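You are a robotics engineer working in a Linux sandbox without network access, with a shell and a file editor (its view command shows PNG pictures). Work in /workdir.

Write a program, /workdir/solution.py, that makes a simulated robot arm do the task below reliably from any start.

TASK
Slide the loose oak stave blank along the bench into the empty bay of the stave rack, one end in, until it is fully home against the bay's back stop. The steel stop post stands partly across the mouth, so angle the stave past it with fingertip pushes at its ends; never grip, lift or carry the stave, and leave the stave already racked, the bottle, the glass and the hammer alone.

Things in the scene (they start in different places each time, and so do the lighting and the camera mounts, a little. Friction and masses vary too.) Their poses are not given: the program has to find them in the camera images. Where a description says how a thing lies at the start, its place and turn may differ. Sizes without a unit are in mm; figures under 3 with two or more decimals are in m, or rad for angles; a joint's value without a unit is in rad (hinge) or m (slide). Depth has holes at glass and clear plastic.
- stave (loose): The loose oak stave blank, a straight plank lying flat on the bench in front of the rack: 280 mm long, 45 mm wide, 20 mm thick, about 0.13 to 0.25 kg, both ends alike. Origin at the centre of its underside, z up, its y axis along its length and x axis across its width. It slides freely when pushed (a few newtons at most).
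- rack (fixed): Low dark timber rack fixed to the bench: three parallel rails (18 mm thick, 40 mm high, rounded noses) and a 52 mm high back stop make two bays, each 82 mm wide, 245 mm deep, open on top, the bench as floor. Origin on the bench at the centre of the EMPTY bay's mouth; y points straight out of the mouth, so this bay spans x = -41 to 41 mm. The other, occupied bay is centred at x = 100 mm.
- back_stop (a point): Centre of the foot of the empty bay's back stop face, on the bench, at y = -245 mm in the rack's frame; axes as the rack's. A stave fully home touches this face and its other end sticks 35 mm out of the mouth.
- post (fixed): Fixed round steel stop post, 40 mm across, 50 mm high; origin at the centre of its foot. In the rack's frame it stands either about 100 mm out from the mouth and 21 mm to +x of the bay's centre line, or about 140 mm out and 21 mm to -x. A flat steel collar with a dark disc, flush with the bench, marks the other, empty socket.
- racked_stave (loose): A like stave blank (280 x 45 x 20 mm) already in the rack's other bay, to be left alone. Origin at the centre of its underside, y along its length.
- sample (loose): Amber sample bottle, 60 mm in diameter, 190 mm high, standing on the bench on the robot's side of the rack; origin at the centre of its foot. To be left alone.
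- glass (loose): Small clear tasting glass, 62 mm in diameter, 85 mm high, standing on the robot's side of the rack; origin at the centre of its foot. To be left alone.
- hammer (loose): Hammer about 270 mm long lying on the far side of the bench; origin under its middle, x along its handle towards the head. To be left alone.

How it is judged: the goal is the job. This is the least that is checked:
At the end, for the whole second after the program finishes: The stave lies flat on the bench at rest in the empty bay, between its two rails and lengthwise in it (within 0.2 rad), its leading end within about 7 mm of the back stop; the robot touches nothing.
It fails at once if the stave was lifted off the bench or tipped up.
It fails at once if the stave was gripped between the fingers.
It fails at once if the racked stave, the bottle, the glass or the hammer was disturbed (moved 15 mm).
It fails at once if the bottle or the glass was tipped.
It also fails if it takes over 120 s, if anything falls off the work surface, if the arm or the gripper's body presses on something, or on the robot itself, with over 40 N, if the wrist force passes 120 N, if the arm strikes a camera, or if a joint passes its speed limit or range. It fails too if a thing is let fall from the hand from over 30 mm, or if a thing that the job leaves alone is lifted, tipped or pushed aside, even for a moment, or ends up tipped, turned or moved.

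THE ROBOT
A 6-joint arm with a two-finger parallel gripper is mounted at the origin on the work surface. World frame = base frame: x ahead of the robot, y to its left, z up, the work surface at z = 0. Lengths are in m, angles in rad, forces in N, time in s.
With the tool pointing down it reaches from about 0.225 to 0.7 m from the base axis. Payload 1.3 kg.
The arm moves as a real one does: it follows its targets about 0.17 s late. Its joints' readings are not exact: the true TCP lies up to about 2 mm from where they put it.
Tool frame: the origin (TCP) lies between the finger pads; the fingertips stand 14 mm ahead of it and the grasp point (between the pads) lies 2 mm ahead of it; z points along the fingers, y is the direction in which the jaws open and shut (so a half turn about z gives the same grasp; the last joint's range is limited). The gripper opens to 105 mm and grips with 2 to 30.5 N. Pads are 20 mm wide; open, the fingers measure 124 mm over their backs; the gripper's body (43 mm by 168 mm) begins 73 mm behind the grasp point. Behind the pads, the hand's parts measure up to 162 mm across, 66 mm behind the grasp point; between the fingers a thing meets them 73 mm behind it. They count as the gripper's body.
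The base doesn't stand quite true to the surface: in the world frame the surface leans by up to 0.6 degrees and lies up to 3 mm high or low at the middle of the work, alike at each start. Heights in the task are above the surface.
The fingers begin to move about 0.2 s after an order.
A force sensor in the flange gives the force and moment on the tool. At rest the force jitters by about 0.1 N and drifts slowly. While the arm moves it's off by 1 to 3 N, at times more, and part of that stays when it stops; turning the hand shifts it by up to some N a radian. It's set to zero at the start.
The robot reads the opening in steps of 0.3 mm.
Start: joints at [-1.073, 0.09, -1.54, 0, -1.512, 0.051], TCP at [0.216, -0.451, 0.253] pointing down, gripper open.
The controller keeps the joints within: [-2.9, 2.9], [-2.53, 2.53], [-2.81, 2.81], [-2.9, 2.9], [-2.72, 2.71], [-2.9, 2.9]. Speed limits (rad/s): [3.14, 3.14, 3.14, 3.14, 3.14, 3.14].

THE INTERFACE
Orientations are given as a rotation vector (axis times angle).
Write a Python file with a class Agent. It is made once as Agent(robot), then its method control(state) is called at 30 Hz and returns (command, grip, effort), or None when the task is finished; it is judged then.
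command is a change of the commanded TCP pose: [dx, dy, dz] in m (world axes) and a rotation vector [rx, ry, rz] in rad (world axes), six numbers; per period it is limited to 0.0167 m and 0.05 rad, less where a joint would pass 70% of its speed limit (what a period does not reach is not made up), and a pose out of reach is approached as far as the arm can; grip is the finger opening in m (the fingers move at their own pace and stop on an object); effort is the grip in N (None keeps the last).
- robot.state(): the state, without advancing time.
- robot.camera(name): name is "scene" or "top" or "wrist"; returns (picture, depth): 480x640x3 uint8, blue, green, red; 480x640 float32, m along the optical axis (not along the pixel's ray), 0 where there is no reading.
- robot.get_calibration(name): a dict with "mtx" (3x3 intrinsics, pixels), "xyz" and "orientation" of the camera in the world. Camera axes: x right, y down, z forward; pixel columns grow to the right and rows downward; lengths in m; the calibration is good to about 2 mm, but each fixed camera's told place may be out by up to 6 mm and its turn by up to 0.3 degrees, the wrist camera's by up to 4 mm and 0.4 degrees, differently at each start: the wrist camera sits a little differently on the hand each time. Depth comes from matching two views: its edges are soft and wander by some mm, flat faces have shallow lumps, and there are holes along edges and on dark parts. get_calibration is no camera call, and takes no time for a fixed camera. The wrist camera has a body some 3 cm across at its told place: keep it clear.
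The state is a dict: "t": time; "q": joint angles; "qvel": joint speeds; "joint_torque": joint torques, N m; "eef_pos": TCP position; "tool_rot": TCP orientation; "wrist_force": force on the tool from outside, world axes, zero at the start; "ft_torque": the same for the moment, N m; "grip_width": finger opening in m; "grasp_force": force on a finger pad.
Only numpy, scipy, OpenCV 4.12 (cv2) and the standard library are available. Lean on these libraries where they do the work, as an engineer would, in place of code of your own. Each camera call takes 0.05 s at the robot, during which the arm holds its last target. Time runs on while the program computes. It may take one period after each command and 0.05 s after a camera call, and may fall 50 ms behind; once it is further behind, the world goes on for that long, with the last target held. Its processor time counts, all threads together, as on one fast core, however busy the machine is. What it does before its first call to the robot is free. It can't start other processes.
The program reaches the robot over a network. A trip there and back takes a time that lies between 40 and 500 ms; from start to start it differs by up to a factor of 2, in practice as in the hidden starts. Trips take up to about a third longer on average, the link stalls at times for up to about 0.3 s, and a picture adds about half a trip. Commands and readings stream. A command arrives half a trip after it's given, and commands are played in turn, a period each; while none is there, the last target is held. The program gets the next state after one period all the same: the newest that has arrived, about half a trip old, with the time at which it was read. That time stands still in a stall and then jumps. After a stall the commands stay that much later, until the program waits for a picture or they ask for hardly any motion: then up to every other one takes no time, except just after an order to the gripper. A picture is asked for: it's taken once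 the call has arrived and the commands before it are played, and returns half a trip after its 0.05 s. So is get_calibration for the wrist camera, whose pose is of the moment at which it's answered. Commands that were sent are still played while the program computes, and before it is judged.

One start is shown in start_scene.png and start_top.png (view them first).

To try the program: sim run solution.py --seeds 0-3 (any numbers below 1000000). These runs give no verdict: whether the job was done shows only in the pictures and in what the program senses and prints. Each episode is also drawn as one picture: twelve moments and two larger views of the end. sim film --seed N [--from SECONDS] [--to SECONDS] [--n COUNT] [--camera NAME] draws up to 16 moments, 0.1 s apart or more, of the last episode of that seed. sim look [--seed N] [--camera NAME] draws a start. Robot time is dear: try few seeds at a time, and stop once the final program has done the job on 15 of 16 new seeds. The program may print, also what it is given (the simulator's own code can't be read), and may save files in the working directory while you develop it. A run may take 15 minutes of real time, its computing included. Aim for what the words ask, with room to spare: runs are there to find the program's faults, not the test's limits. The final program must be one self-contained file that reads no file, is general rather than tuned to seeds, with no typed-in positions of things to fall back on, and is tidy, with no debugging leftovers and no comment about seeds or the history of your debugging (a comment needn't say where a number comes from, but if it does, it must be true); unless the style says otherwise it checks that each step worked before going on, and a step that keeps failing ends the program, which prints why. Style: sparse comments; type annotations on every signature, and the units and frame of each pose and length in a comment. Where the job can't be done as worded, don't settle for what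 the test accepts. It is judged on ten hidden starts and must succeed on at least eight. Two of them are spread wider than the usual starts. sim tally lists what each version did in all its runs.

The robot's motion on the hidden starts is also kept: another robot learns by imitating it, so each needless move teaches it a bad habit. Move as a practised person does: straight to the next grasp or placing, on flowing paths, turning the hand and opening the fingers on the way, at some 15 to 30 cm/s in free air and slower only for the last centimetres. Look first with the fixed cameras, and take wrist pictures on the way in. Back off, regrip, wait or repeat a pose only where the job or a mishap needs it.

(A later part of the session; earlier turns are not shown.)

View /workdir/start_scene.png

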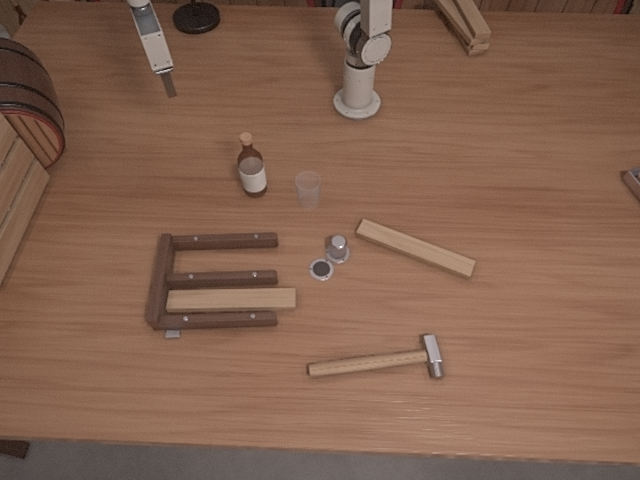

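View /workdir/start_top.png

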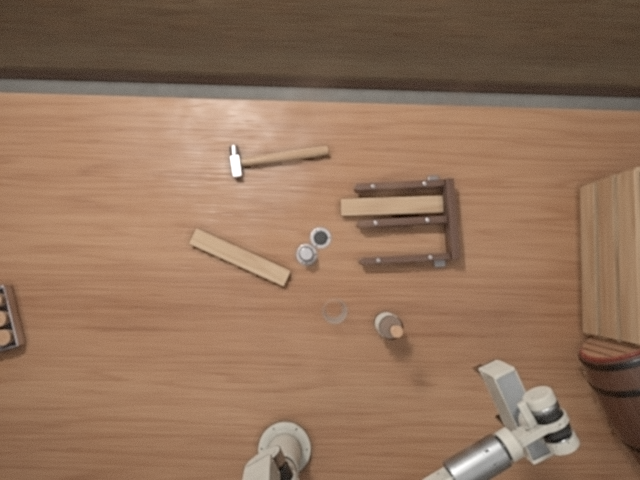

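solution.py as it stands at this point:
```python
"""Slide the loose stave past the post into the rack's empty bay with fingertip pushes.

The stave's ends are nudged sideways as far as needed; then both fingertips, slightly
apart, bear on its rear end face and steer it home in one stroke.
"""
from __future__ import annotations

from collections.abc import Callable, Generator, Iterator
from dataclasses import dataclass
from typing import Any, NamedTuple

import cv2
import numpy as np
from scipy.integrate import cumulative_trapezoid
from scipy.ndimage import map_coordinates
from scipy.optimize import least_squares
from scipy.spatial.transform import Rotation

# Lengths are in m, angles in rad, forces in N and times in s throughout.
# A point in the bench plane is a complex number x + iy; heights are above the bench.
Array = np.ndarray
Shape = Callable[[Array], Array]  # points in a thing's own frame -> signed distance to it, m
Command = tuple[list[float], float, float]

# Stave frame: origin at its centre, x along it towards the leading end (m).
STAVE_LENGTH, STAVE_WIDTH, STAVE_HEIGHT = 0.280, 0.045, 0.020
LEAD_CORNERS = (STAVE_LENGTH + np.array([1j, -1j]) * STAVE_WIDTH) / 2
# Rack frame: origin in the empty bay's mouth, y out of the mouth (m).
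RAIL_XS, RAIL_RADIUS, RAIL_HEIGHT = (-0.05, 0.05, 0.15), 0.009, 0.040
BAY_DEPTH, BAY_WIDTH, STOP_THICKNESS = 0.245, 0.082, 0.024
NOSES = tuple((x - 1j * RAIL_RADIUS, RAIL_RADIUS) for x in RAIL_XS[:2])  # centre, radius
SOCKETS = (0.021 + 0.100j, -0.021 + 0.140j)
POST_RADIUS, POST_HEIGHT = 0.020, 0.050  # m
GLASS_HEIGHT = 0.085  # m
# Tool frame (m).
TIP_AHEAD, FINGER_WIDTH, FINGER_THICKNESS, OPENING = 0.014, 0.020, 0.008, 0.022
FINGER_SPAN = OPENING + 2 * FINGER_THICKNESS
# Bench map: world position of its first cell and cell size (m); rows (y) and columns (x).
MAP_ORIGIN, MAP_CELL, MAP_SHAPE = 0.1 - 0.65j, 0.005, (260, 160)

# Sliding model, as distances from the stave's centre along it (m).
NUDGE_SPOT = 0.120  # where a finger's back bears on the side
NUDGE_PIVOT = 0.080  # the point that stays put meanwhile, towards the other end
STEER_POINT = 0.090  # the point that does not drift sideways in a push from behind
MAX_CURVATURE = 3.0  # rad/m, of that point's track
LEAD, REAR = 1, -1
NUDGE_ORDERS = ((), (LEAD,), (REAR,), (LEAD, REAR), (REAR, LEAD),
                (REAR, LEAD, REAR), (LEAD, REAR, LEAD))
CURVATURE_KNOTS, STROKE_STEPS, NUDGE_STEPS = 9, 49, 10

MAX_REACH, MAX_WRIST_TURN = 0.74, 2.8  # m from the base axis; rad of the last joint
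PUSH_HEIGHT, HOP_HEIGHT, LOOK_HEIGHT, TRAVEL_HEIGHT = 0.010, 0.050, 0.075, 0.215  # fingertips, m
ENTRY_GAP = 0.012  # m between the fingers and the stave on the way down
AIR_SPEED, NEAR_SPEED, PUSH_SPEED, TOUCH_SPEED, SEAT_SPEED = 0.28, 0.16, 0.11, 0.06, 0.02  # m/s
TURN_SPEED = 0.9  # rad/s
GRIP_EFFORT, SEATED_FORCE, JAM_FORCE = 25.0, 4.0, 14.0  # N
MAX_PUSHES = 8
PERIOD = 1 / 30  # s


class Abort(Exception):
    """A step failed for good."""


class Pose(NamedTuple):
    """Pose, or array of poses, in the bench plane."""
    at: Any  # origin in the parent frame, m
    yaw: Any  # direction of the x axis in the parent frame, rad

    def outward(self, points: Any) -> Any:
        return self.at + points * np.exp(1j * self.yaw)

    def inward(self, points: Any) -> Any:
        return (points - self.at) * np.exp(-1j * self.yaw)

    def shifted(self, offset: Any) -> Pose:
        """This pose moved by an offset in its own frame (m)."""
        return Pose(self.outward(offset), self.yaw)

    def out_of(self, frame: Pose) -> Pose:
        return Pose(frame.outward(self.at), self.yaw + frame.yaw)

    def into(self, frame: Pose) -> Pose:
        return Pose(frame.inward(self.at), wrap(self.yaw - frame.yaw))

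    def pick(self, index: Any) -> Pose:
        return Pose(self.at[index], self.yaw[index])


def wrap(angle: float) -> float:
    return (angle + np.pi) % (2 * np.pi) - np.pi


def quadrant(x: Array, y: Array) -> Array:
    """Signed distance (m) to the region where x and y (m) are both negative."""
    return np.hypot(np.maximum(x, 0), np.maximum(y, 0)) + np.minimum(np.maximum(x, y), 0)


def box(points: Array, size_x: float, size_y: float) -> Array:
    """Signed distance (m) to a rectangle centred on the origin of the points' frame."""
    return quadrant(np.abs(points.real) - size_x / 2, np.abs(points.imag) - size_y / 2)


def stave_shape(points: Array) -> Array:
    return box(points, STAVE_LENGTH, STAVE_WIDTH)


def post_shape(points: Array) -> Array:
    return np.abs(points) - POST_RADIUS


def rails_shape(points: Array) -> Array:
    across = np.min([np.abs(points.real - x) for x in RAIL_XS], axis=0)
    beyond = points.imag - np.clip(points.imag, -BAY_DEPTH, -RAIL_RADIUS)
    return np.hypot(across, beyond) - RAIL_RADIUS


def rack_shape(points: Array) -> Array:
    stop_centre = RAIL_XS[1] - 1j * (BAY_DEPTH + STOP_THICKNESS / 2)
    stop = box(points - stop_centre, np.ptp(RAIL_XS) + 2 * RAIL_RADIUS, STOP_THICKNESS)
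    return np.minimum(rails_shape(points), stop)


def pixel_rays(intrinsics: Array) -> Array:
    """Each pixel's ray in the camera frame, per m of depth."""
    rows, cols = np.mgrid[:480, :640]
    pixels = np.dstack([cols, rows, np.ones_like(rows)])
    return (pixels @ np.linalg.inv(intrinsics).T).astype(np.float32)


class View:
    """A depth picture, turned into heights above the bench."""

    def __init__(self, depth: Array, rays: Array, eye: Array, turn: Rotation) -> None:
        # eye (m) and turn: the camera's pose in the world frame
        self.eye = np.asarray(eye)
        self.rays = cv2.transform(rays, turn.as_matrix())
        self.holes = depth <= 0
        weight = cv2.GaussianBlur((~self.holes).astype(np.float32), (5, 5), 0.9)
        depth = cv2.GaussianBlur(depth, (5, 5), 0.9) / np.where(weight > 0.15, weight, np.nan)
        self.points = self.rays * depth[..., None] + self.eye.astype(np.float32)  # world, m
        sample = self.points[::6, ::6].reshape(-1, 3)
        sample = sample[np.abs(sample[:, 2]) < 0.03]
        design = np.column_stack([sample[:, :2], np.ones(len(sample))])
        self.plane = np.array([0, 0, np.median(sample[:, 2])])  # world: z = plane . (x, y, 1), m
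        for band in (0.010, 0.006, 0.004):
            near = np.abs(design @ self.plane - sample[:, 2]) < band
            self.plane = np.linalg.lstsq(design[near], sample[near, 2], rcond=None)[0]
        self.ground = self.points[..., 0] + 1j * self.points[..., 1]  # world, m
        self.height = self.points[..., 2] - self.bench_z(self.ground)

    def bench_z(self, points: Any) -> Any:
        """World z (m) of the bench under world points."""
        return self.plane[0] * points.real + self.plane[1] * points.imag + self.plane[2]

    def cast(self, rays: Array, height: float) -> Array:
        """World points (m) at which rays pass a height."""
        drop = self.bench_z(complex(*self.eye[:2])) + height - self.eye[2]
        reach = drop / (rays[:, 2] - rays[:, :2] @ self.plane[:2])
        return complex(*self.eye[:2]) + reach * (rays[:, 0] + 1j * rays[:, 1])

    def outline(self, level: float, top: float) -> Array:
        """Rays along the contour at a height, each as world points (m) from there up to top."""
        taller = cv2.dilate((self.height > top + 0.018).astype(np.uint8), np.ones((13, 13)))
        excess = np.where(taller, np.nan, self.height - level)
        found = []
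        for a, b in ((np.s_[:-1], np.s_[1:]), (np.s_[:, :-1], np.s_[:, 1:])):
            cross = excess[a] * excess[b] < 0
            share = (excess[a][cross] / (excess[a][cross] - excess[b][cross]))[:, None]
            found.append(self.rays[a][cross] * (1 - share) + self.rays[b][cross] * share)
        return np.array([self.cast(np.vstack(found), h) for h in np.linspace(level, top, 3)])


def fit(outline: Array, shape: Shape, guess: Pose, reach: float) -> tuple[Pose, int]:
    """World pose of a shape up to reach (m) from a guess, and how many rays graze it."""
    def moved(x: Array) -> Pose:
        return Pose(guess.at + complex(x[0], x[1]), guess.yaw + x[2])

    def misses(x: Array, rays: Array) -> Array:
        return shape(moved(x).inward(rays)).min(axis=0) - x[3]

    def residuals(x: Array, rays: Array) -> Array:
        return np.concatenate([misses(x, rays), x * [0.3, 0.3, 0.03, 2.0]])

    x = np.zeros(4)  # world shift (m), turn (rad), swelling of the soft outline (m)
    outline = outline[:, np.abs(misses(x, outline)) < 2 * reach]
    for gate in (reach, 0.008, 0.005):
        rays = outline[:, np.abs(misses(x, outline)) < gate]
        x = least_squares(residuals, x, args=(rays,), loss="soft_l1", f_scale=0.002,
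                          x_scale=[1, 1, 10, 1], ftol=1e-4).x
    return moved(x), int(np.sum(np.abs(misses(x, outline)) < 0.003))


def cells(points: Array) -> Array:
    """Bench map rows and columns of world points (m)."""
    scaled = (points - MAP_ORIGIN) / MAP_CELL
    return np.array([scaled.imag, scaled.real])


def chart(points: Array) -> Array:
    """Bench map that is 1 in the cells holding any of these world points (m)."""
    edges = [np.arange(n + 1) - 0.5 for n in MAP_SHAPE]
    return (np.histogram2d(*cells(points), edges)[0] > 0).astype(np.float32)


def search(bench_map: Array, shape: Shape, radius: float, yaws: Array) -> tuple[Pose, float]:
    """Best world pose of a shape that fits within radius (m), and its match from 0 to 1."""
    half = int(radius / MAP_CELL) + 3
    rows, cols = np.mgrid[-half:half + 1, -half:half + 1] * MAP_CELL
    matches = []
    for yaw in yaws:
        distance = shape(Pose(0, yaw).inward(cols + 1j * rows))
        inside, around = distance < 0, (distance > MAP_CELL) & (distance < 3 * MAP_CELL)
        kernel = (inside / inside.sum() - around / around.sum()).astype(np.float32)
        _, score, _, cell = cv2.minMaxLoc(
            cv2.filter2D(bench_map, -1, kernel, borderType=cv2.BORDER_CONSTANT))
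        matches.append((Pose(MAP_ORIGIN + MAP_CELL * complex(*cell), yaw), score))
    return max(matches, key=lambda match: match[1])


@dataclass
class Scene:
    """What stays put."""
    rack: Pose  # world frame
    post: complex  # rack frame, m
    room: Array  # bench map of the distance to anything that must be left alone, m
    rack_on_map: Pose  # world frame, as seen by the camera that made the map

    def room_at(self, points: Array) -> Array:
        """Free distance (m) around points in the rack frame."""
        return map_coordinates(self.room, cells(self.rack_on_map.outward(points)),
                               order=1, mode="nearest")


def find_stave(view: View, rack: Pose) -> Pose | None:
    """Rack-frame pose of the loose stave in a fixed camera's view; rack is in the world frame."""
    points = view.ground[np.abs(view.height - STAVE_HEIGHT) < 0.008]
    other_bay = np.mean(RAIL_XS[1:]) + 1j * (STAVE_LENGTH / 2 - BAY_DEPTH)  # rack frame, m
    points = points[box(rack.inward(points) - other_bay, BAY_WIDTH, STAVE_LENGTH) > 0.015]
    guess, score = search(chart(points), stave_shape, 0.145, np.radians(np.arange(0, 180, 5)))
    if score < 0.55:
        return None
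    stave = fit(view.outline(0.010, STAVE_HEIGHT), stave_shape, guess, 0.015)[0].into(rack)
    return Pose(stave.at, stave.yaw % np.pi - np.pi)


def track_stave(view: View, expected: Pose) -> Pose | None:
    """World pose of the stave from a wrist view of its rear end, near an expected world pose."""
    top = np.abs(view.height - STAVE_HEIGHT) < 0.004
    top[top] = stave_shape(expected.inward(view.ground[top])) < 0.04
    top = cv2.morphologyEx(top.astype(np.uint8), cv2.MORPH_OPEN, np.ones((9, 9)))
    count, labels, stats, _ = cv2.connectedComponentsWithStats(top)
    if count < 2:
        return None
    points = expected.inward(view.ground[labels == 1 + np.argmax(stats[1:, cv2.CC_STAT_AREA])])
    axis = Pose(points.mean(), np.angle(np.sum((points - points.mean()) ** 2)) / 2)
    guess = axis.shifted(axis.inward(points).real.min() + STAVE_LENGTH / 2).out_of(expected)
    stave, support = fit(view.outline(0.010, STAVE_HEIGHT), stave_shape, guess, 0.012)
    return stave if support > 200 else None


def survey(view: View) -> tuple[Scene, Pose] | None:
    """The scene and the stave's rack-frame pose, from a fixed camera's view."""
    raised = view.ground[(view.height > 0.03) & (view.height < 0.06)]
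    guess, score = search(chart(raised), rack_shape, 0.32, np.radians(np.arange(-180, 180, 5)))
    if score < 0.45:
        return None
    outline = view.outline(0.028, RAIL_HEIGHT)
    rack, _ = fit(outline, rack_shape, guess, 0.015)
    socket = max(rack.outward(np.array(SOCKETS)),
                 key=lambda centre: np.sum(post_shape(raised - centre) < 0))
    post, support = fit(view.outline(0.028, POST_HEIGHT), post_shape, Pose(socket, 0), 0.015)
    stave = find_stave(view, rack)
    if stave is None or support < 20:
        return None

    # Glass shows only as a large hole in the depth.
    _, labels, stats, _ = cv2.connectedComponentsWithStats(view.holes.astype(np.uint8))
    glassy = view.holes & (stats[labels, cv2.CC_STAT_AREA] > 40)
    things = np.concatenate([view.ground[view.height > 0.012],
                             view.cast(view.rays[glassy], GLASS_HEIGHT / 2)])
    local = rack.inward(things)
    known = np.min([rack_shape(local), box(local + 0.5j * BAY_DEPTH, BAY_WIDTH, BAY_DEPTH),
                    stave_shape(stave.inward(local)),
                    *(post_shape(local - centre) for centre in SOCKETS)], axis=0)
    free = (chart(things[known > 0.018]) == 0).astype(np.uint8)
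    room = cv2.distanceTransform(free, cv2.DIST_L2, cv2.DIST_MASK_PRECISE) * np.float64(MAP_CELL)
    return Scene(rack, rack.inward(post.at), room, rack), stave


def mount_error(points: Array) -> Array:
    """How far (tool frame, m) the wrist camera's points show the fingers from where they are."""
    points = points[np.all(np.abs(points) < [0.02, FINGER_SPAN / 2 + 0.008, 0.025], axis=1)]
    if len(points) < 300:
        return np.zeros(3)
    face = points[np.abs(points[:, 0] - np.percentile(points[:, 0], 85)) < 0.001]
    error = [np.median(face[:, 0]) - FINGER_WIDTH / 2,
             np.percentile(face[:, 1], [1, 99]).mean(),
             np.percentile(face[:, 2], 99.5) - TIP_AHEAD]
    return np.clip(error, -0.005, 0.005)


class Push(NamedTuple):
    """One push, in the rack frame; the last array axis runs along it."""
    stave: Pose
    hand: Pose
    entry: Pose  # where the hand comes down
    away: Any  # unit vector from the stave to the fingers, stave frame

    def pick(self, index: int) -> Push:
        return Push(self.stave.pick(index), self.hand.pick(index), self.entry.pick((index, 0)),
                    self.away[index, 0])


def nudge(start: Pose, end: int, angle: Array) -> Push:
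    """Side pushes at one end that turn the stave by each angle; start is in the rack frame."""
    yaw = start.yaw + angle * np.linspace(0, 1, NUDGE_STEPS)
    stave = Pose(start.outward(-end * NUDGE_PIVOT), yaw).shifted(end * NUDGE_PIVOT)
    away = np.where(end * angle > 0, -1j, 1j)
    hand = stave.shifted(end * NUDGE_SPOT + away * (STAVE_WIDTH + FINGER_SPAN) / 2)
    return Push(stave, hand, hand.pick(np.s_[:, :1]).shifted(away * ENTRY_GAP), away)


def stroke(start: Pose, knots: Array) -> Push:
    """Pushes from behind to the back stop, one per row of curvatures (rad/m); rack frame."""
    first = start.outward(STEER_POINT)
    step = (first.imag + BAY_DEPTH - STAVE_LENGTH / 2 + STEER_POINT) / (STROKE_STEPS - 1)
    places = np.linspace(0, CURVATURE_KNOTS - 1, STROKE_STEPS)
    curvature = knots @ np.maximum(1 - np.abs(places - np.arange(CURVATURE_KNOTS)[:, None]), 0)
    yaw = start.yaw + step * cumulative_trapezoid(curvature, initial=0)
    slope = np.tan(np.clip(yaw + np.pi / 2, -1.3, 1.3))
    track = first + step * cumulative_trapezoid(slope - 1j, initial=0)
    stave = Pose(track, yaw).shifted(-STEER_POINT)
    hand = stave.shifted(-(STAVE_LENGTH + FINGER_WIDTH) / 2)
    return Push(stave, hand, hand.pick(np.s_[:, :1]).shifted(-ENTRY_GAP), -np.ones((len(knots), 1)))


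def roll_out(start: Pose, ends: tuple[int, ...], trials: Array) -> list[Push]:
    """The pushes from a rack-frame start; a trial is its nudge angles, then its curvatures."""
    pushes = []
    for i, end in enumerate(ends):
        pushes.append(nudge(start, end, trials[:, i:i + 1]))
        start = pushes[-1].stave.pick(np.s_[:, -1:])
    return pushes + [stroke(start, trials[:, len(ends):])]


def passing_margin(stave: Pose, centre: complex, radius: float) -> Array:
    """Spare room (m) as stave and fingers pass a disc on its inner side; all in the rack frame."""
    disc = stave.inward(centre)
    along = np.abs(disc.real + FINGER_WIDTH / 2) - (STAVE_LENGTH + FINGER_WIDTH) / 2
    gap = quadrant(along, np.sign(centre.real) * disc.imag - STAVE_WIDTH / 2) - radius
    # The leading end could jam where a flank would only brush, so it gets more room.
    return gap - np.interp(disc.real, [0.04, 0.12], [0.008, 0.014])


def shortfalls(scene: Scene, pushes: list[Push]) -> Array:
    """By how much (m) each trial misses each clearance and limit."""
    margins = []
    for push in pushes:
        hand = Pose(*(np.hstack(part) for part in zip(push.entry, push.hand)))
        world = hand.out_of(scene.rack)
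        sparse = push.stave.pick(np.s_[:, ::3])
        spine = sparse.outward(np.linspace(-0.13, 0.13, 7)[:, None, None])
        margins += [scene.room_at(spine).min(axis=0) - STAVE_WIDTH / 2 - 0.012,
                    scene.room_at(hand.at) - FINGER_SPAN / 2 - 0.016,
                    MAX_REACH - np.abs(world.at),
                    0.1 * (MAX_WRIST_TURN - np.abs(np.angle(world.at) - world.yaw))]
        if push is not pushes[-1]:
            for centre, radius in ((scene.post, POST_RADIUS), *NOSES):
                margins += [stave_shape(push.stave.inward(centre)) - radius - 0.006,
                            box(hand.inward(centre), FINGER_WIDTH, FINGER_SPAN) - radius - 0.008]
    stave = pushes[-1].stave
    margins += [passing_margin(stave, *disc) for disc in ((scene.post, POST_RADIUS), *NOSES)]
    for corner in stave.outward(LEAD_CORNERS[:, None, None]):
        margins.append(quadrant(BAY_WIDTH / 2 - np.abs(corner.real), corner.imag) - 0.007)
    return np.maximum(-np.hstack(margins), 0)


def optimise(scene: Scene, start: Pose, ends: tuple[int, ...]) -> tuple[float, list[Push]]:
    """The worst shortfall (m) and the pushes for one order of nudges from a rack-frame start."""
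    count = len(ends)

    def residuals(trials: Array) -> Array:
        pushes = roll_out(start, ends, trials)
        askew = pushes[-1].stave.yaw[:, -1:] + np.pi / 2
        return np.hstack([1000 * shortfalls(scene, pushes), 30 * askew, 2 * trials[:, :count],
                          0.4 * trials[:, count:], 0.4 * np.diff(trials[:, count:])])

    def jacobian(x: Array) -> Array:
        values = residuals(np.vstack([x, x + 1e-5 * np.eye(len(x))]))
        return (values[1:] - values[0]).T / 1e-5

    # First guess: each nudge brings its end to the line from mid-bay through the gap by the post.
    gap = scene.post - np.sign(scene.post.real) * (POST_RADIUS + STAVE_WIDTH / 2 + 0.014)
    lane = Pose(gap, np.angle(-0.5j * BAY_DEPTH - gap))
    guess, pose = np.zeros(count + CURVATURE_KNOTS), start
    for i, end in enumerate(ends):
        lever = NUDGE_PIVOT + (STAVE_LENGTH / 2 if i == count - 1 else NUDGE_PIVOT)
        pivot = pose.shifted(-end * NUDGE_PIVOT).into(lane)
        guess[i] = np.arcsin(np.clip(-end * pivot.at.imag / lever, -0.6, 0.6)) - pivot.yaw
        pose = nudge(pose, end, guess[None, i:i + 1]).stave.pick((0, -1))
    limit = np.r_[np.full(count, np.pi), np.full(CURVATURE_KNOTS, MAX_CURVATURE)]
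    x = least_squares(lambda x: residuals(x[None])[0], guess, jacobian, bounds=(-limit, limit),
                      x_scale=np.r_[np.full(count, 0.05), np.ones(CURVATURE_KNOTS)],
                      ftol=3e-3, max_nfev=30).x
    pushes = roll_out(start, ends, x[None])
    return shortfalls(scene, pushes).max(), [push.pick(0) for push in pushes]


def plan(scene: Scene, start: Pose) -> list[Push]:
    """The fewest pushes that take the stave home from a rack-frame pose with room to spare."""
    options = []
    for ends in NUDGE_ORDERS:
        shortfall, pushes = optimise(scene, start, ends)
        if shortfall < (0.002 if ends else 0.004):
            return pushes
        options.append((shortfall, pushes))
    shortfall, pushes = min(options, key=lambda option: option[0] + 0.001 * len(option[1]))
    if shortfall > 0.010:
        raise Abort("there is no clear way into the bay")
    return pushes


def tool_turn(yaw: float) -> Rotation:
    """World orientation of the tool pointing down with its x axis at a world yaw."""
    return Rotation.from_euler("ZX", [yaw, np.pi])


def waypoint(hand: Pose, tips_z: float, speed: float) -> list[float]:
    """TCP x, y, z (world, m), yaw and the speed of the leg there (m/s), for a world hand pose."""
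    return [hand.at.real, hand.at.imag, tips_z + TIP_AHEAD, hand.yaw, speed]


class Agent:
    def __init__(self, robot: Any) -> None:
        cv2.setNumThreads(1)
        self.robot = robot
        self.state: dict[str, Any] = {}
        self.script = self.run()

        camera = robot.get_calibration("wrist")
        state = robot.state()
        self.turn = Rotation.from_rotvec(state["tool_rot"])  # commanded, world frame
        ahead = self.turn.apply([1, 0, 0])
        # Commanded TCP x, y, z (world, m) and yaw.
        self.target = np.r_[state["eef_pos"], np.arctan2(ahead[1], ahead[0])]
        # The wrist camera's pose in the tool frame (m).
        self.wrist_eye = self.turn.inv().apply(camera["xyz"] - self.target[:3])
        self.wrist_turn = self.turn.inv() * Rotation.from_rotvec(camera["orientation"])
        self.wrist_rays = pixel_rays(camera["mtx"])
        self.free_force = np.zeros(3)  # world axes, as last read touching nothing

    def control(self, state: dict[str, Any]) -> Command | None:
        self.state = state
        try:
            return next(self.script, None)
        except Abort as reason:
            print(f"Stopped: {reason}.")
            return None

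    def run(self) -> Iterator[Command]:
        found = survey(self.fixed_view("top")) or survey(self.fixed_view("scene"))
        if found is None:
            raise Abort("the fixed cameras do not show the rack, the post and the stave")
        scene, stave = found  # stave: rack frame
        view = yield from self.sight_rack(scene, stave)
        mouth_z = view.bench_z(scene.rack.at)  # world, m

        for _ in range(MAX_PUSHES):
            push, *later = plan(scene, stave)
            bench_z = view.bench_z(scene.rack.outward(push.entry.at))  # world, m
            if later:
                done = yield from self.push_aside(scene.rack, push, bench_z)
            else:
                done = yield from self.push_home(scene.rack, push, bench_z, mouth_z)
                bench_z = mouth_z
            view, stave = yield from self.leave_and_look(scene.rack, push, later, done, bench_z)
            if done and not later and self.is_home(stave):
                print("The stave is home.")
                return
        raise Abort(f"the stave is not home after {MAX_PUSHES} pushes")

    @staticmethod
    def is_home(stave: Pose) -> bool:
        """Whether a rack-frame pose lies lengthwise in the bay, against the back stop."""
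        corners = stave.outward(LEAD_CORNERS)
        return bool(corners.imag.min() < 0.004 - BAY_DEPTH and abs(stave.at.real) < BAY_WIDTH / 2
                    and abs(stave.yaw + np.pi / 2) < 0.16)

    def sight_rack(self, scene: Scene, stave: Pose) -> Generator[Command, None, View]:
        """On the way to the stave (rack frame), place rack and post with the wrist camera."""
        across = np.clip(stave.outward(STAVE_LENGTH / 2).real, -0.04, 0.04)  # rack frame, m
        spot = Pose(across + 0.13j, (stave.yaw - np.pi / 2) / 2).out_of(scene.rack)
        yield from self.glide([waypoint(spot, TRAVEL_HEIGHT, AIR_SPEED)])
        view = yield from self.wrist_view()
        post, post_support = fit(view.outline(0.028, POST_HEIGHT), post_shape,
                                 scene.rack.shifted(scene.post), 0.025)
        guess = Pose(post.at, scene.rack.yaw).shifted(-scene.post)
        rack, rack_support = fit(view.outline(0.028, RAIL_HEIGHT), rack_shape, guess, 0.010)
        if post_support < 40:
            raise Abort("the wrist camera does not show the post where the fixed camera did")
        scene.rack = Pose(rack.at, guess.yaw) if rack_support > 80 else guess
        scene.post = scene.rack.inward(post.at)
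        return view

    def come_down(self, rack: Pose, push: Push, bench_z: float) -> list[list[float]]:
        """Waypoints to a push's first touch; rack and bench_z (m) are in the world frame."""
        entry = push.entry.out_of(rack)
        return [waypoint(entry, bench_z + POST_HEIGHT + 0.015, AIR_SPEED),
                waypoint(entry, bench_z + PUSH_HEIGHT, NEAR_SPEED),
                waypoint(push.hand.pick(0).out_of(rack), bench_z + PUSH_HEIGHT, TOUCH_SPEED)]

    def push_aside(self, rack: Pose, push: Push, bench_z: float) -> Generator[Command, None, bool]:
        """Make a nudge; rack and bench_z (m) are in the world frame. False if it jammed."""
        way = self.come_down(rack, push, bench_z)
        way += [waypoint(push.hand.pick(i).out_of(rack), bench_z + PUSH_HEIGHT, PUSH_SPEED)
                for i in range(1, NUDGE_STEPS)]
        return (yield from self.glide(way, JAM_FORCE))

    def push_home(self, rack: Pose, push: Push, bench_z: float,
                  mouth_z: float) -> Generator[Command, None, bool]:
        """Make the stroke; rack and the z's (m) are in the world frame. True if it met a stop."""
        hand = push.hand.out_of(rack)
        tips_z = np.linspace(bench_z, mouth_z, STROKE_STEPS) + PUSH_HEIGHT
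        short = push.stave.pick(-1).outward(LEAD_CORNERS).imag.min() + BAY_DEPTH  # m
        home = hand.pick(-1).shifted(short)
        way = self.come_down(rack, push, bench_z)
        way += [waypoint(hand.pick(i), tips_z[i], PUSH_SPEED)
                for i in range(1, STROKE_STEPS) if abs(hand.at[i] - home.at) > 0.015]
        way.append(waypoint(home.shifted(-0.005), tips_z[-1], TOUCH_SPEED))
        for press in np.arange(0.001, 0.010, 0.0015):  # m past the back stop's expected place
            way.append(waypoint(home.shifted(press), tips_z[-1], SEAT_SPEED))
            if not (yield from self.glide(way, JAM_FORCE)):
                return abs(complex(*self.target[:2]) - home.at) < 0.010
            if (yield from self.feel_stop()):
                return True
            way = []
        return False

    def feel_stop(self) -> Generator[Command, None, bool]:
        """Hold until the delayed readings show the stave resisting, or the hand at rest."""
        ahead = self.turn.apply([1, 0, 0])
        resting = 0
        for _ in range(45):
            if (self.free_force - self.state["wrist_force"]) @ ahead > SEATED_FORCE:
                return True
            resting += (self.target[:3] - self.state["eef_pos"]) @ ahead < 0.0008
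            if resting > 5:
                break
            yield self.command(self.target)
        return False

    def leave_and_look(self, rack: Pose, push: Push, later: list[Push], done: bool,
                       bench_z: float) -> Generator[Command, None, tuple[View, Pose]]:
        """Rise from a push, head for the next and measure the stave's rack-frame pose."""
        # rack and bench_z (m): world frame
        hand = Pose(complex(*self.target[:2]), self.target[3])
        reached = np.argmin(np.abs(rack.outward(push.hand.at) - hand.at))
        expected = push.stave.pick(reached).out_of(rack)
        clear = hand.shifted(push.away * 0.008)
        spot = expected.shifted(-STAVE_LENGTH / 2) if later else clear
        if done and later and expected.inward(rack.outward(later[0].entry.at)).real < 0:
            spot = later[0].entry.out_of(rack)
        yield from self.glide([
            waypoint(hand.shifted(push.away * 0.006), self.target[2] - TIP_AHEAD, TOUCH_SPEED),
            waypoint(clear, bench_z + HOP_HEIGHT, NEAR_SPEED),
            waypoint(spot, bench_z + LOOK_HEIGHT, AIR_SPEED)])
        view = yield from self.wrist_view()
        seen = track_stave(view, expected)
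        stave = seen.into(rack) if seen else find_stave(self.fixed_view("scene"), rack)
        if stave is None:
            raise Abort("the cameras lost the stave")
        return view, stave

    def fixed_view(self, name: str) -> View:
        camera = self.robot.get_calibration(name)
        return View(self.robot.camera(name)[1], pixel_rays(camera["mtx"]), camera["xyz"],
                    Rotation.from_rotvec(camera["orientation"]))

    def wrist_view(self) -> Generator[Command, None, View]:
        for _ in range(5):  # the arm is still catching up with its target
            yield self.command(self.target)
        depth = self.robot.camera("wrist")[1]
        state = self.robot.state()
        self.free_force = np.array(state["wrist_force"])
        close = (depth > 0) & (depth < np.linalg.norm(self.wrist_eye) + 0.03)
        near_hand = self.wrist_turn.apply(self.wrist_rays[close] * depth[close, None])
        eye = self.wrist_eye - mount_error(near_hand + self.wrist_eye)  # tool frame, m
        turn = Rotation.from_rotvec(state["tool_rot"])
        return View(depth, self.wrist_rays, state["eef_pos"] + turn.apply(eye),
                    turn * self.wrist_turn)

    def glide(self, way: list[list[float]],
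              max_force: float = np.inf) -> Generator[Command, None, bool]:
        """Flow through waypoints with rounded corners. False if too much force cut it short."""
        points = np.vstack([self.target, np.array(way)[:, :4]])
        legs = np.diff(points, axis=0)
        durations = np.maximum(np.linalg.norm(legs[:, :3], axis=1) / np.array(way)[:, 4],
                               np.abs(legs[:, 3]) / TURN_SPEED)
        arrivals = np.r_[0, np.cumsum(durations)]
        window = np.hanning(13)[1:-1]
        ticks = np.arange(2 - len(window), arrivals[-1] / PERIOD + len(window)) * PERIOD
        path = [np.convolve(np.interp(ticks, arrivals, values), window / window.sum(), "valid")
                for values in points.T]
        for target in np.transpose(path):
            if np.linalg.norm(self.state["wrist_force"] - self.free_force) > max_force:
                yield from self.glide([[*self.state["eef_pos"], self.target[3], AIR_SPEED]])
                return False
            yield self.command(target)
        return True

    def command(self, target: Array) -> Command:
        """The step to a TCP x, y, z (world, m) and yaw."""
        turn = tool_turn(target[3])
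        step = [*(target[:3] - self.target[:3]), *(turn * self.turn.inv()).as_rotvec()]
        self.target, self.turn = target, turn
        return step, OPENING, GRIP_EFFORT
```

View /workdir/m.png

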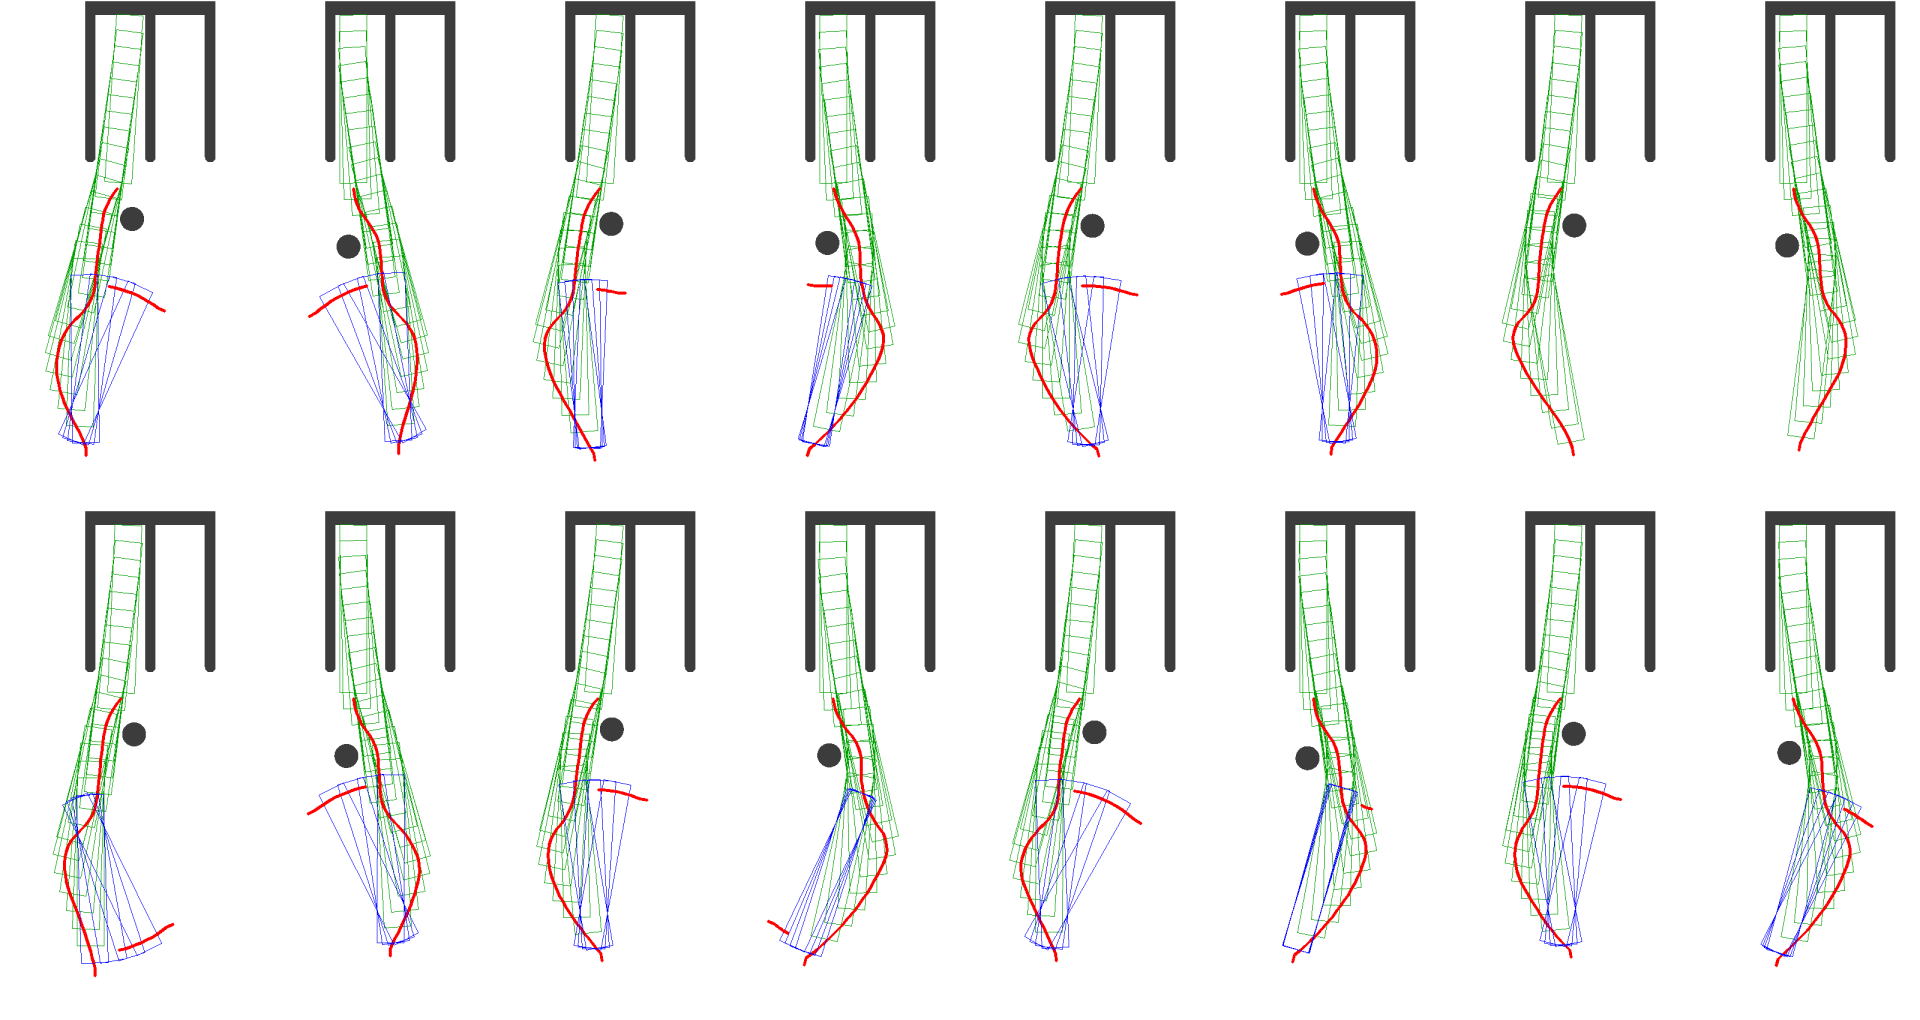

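```bash
cd /workdir; python3 - <<'E'
s=open('solution.py').read()
a=s.index('def passing_margin');b=s.index('def optimise')
s=s[:a]+'''def passing_margin(stave: Pose, centre: complex, radius: float, flank: float, lead: float) -> Array:
    """Room beyond the wanted clearances (m) as the stave passes a disc's inner side; rack frame."""
    disc = stave.inward(centre)
    gap = quadrant(np.abs(disc.real) - STAVE_LENGTH / 2,
                   np.sign(centre.real) * disc.imag - STAVE_WIDTH / 2) - radius
    return gap - np.interp(disc.real, [0.06, STAVE_LENGTH / 2], [flank, lead])


def shortfalls(scene: Scene, pushes: list[Push]) -> Array:
    """By how much (m) each trial misses each clearance and limit."""
    slack = scene.slack()
    margins = []
    for push in pushes:
        hand = Pose(*(np.hstack(part) for part in zip(push.entry, push.hand)))
        world = hand.out_of(scene.rack)
        spine = push.stave.pick(np.s_[:, ::3]).outward(np.linspace(-0.13, 0.13, 7)[:, None, None])
        margins += [scene.room_at(spine).min(axis=0) - STAVE_WIDTH / 2 - 0.012,
                    scene.room_at(hand.at) - FINGER_SPAN / 2 - 0.016,
                    MAX_REACH - np.abs(world.at),
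                    0.1 * (MAX_WRIST_TURN - np.abs(np.angle(world.at) - world.yaw))]
        for centre, radius in ((scene.post, POST_RADIUS), *NOSES):
            margins.append(box(hand.inward(centre), FINGER_WIDTH, FINGER_SPAN) - radius - slack)
            if push is not pushes[-1]:
                margins.append(stave_shape(push.stave.inward(centre)) - radius - 0.006)
    # The leading end could jam where a flank would only brush, so it gets more room.
    stave = pushes[-1].stave
    margins.append(passing_margin(stave, scene.post, POST_RADIUS, 0.8 * slack, 0.013))
    margins += [passing_margin(stave, *nose, 0.7 * slack, 1.4 * slack) for nose in NOSES]
    for corner in stave.outward(LEAD_CORNERS[:, None, None]):
        margins.append(quadrant(BAY_WIDTH / 2 - np.abs(corner.real), corner.imag) - 0.7 * slack)
    return np.maximum(-np.hstack(margins), 0)


'''+s[b:]
s=s.replace('''                               order=1, mode="nearest")
''','''                               order=1, mode="nearest")

    def slack(self) -> float:
        """The clearance (m) left to post and both rails as the stave's rear passes the post."""
        outside = (self.post.imag + RAIL_RADIUS) / STAVE_LENGTH
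        detour = POST_RADIUS + STAVE_WIDTH / 2 - abs(self.post.real)
        return ((1 + outside) * (BAY_WIDTH - STAVE_WIDTH) / 2 - (1 - outside) * detour) / 2
''')
s=s.replace("0.4 * trials[:, count:], 0.4 * np.diff(trials[:, count:])","0.6 * trials[:, count:], 0.6 * np.diff(trials[:, count:])").replace("30 * askew","20 * askew")
s=s.replace("    limit = np.r_[np.full(count, np.pi), np.full(CURVATURE_KNOTS, MAX_CURVATURE)]\n","    steering = MAX_CURVATURE * (0.75 if ends else 1)  # some is kept back for a nudge's error\n    limit = np.r_[np.full(count, np.pi), np.full(CURVATURE_KNOTS, steering)]\n")
s=s.replace("(0.002 if ends else 0.004)","(0.0015 if ends else 0.0025)")
open('solution.py','w').write(s)
E
sed -i 's/sf>.004/sf>.0025/' mc.py; OMP_NUM_THREADS=1 python3 mc.py 1.6 200 | tail -n +25;  OMP_NUM_THREADS=1 python3 mc.py 1 200
```

View /workdir/m.png

```text
27 B (-0.015+0.317j) 35 TLT [-48, 18, -21, 16] sf 1.3 end -0.001 t 0.21
31 B (0.006+0.314j) 2 TLT [-18, 24, -25, 16] sf 1.4 end -0.002 t 0.2
44 A (-0.031+0.323j) -48 T [64, -13] sf 4.9 end 0.065 t 0.22
45 B (0.016+0.34j) 46 LTL [-11, -54, 8, 11] sf 1.4 end -0.01 t 0.28
55 B (-0.038+0.313j) 37 TLT [-51, 23, -24, 15] sf 1.3 end -0.006 t 0.24
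57 B (-0.034+0.316j) 7 LTL [28, -53, 8, 10] sf 1.4 end -0.004 t 0.25
61 B (-0.031+0.325j) -10 LTL [37, -43, 5, 11] sf 1.3 end 0.0 t 0.23
73 B (-0.024+0.347j) 16 TLT [-38, 27, -18, 12] sf 1.3 end -0.003 t 0.21
77 B (0.009+0.314j) -36 TLT [6, 42, -27, 16] sf 1.4 end 0.002 t 0.24
94 A (-0.027+0.34j) -46 T [59, -9] sf 8.3 end 0.067 t 0.2
105 B (-0.025+0.316j) 22 TLT [-45, 26, -19, 15] sf 1.4 end -0.011 t 0.19
109 B (-0.039+0.318j) -9 TLT [-18, 46, -34, 14] sf 1.5 end -0.01 t 0.28
111 B (-0.006+0.346j) -4 TLT [-27, 32, -17, 15] sf 1.3 end -0.009 t 0.34
113 B (-0.02+0.336j) -2 TLT [-31, 38, -22, 17] sf 1.4 end -0.006 t 0.21
129 B (-0.039+0.311j) -32 TLT [8, 50, -31, 5] sf 1.6 end -0.003 t 0.22
131 B (-0.016+0.347j) -13 TLT [-20, 39, -20, 13] sf 1.4 end -0.006 t 0.2
133 B (0.01+0.314j) 18 TLT [-31, 17, -21, 18] sf 1.4 end 0.004 t 0.2
137 B (-0.023+0.312j) -36 TLT [9, 53, -38, 12] sf 1.4 end -0.002 t 0.19
141 B (0.028+0.306j) 16 TLT [-21, 11, -24, 18] sf 1.3 end -0.004 t 0.19
145 B (-0.038+0.334j) -8 LTL [39, -46, 6, 9] sf 1.4 end -0.008 t 0.21
153 B (-0.04+0.326j) 10 TLT [-38, 35, -23, 15] sf 1.4 end -0.007 t 0.17
155 B (-0.005+0.334j) -46 TL [19, 35, -7] sf 4.4 end -0.003 t 0.24
157 B (-0.011+0.33j) 0 TLT [-19, 28, -22, 12] sf 1.5 end 0.0 t 0.24
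159 B (-0.036+0.346j) 2 TLT [-41, 42, -19, 16] sf 1.4 end -0.005 t 0.21
161 B (0.035+0.332j) -26 TLT [0, 27, -14, 13] sf 1.5 end -0.002 t 0.18
165 B (-0.038+0.33j) 34 TLT [-49, 24, -22, 13] sf 1.3 end -0.005 t 0.2
169 B (-0.032+0.347j) 16 TLT [-48, 30, -9, 10] sf 1.5 end -0.01 t 0.22
179 B (-0.019+0.315j) 33 TLT [-45, 16, -18, 13] sf 1.4 end -0.002 t 0.19
197 B (-0.04+0.343j) -16 LTL [42, -43, 6, 10] sf 1.3 end -0.001 t 0.24
Counter({'LT': 83, 'L': 41, 'T': 29, 'TLT': 22, '': 11, 'TL': 7, 'LTL': 6})
0 A (-0.024+0.335j) 25 L [-23, 3] sf 0.9 end 0.075 t 0.04
1 B (0.022+0.335j) -30 LT [35, -20, 14] sf 1.4 end -0.004 t 0.13
2 A (-0.016+0.336j) 2 L [-9, 11] sf 1.2 end 0.068 t 0.05
3 B (-0.019+0.331j) 9 TLT [-39, 31, -19, 17] sf 1.3 end -0.011 t 0.16
4 A (0.024+0.332j) 9 LT [-38, 37, -5] sf 1.2 end 0.056 t 0.09
5 B (0.011+0.328j) -11 LT [30, -34, 15] sf 1.2 end -0.011 t 0.09
6 A (-0.007+0.329j) -11  [13] sf 1.5 end 0.048 t 0.02
7 B (0.02+0.32j) 7  [-8] sf 2.0 end -0.003 t 0.02
8 A (-0.013+0.337j) -26 T [28, 1] sf 1.1 end 0.054 t 0.08
9 B (0.015+0.32j) -27 LT [35, -24, 16] sf 1.3 end -0.005 t 0.12
10 A (0.004+0.322j) 10 LT [-33, 33, -6] sf 1.0 end 0.074 t 0.08
11 B (-0.02+0.33j) 25 TLT [-48, 22, -12, 13] sf 1.4 end -0.006 t 0.21
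12 A (-0.004+0.33j) 30 L [-29, 3] sf 1.3 end 0.058 t 0.04
13 B (-0+0.328j) 17 LT [18, -45, 10] sf 1.4 end -0.002 t 0.14
14 A (0.022+0.317j) 14 LT [-41, 39, -9] sf 1.0 end 0.057 t 0.11
15 B (0.018+0.34j) 27 TL [-50, 9, 13] sf 1.4 end -0.011 t 0.16
16 A (0.016+0.326j) -16  [19] sf 2.0 end 0.052 t 0.04
17 B (0.002+0.326j) 26 TL [-48, 12, 10] sf 1.5 end -0.008 t 0.14
18 A (-0.024+0.333j) -29 T [36, -4] sf 1.0 end 0.059 t 0.07
19 B (-0.022+0.336j) -26 LT [47, -34, 12] sf 1.3 end -0.0 t 0.11
20 A (0.003+0.321j) -15  [18] sf 1.7 end 0.051 t 0.02
21 B (-0.011+0.329j) 3 LT [28, -41, 9] sf 1.3 end -0.01 t 0.14
22 A (-0.004+0.335j) 8 L [-15, 11] sf 1.1 end 0.068 t 0.05
23 B (0.005+0.336j) -21 LT [37, -30, 14] sf 1.2 end -0.005 t 0.11
27 B (-0.01+0.321j) 22 TLT [-34, 21, -24, 15] sf 1.4 end -0.001 t 0.25
55 B (-0.024+0.318j) 23 TLT [-35, 24, -27, 15] sf 1.3 end -0.006 t 0.24
57 B (-0.021+0.32j) 4 TLT [-27, 33, -26, 16] sf 1.4 end -0.002 t 0.19
61 B (-0.02+0.326j) -6 TLT [-21, 37, -26, 16] sf 1.4 end 0.004 t 0.28
73 B (-0.015+0.339j) 10 TLT [-35, 27, -16, 14] sf 1.4 end -0.002 t 0.19
105 B (-0.016+0.32j) 14 TLT [-37, 26, -19, 15] sf 1.5 end -0.011 t 0.19
109 B (-0.025+0.322j) -6 TLT [-29, 40, -22, 17] sf 1.5 end -0.008 t 0.22
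135 B (-0.024+0.324j) -10 LTL [37, -41, 3, 12] sf 1.4 end 0.001 t 0.28
145 B (-0.024+0.331j) -5 TLT [-34, 41, -19, 18] sf 1.4 end -0.006 t 0.17
147 B (0.001+0.327j) 23 TLT [-40, 18, -17, 16] sf 1.3 end -0.004 t 0.21
151 B (-0.01+0.339j) 9 TLT [-34, 27, -18, 16] sf 1.2 end -0.007 t 0.18
157 B (-0.007+0.329j) 0 TLT [-17, 26, -22, 12] sf 1.4 end -0.0 t 0.17
159 B (-0.023+0.339j) 1 TLT [-36, 37, -19, 17] sf 1.4 end -0.006 t 0.14
165 B (-0.024+0.329j) 21 TLT [-41, 26, -21, 15] sf 1.3 end -0.005 t 0.22
179 B (-0.012+0.32j) 21 TLT [-31, 21, -26, 15] sf 1.3 end -0.003 t 0.2
Counter({'LT': 101, 'L': 44, '': 20, 'TLT': 16, 'T': 12, 'TL': 6, 'LTL': 1})
```

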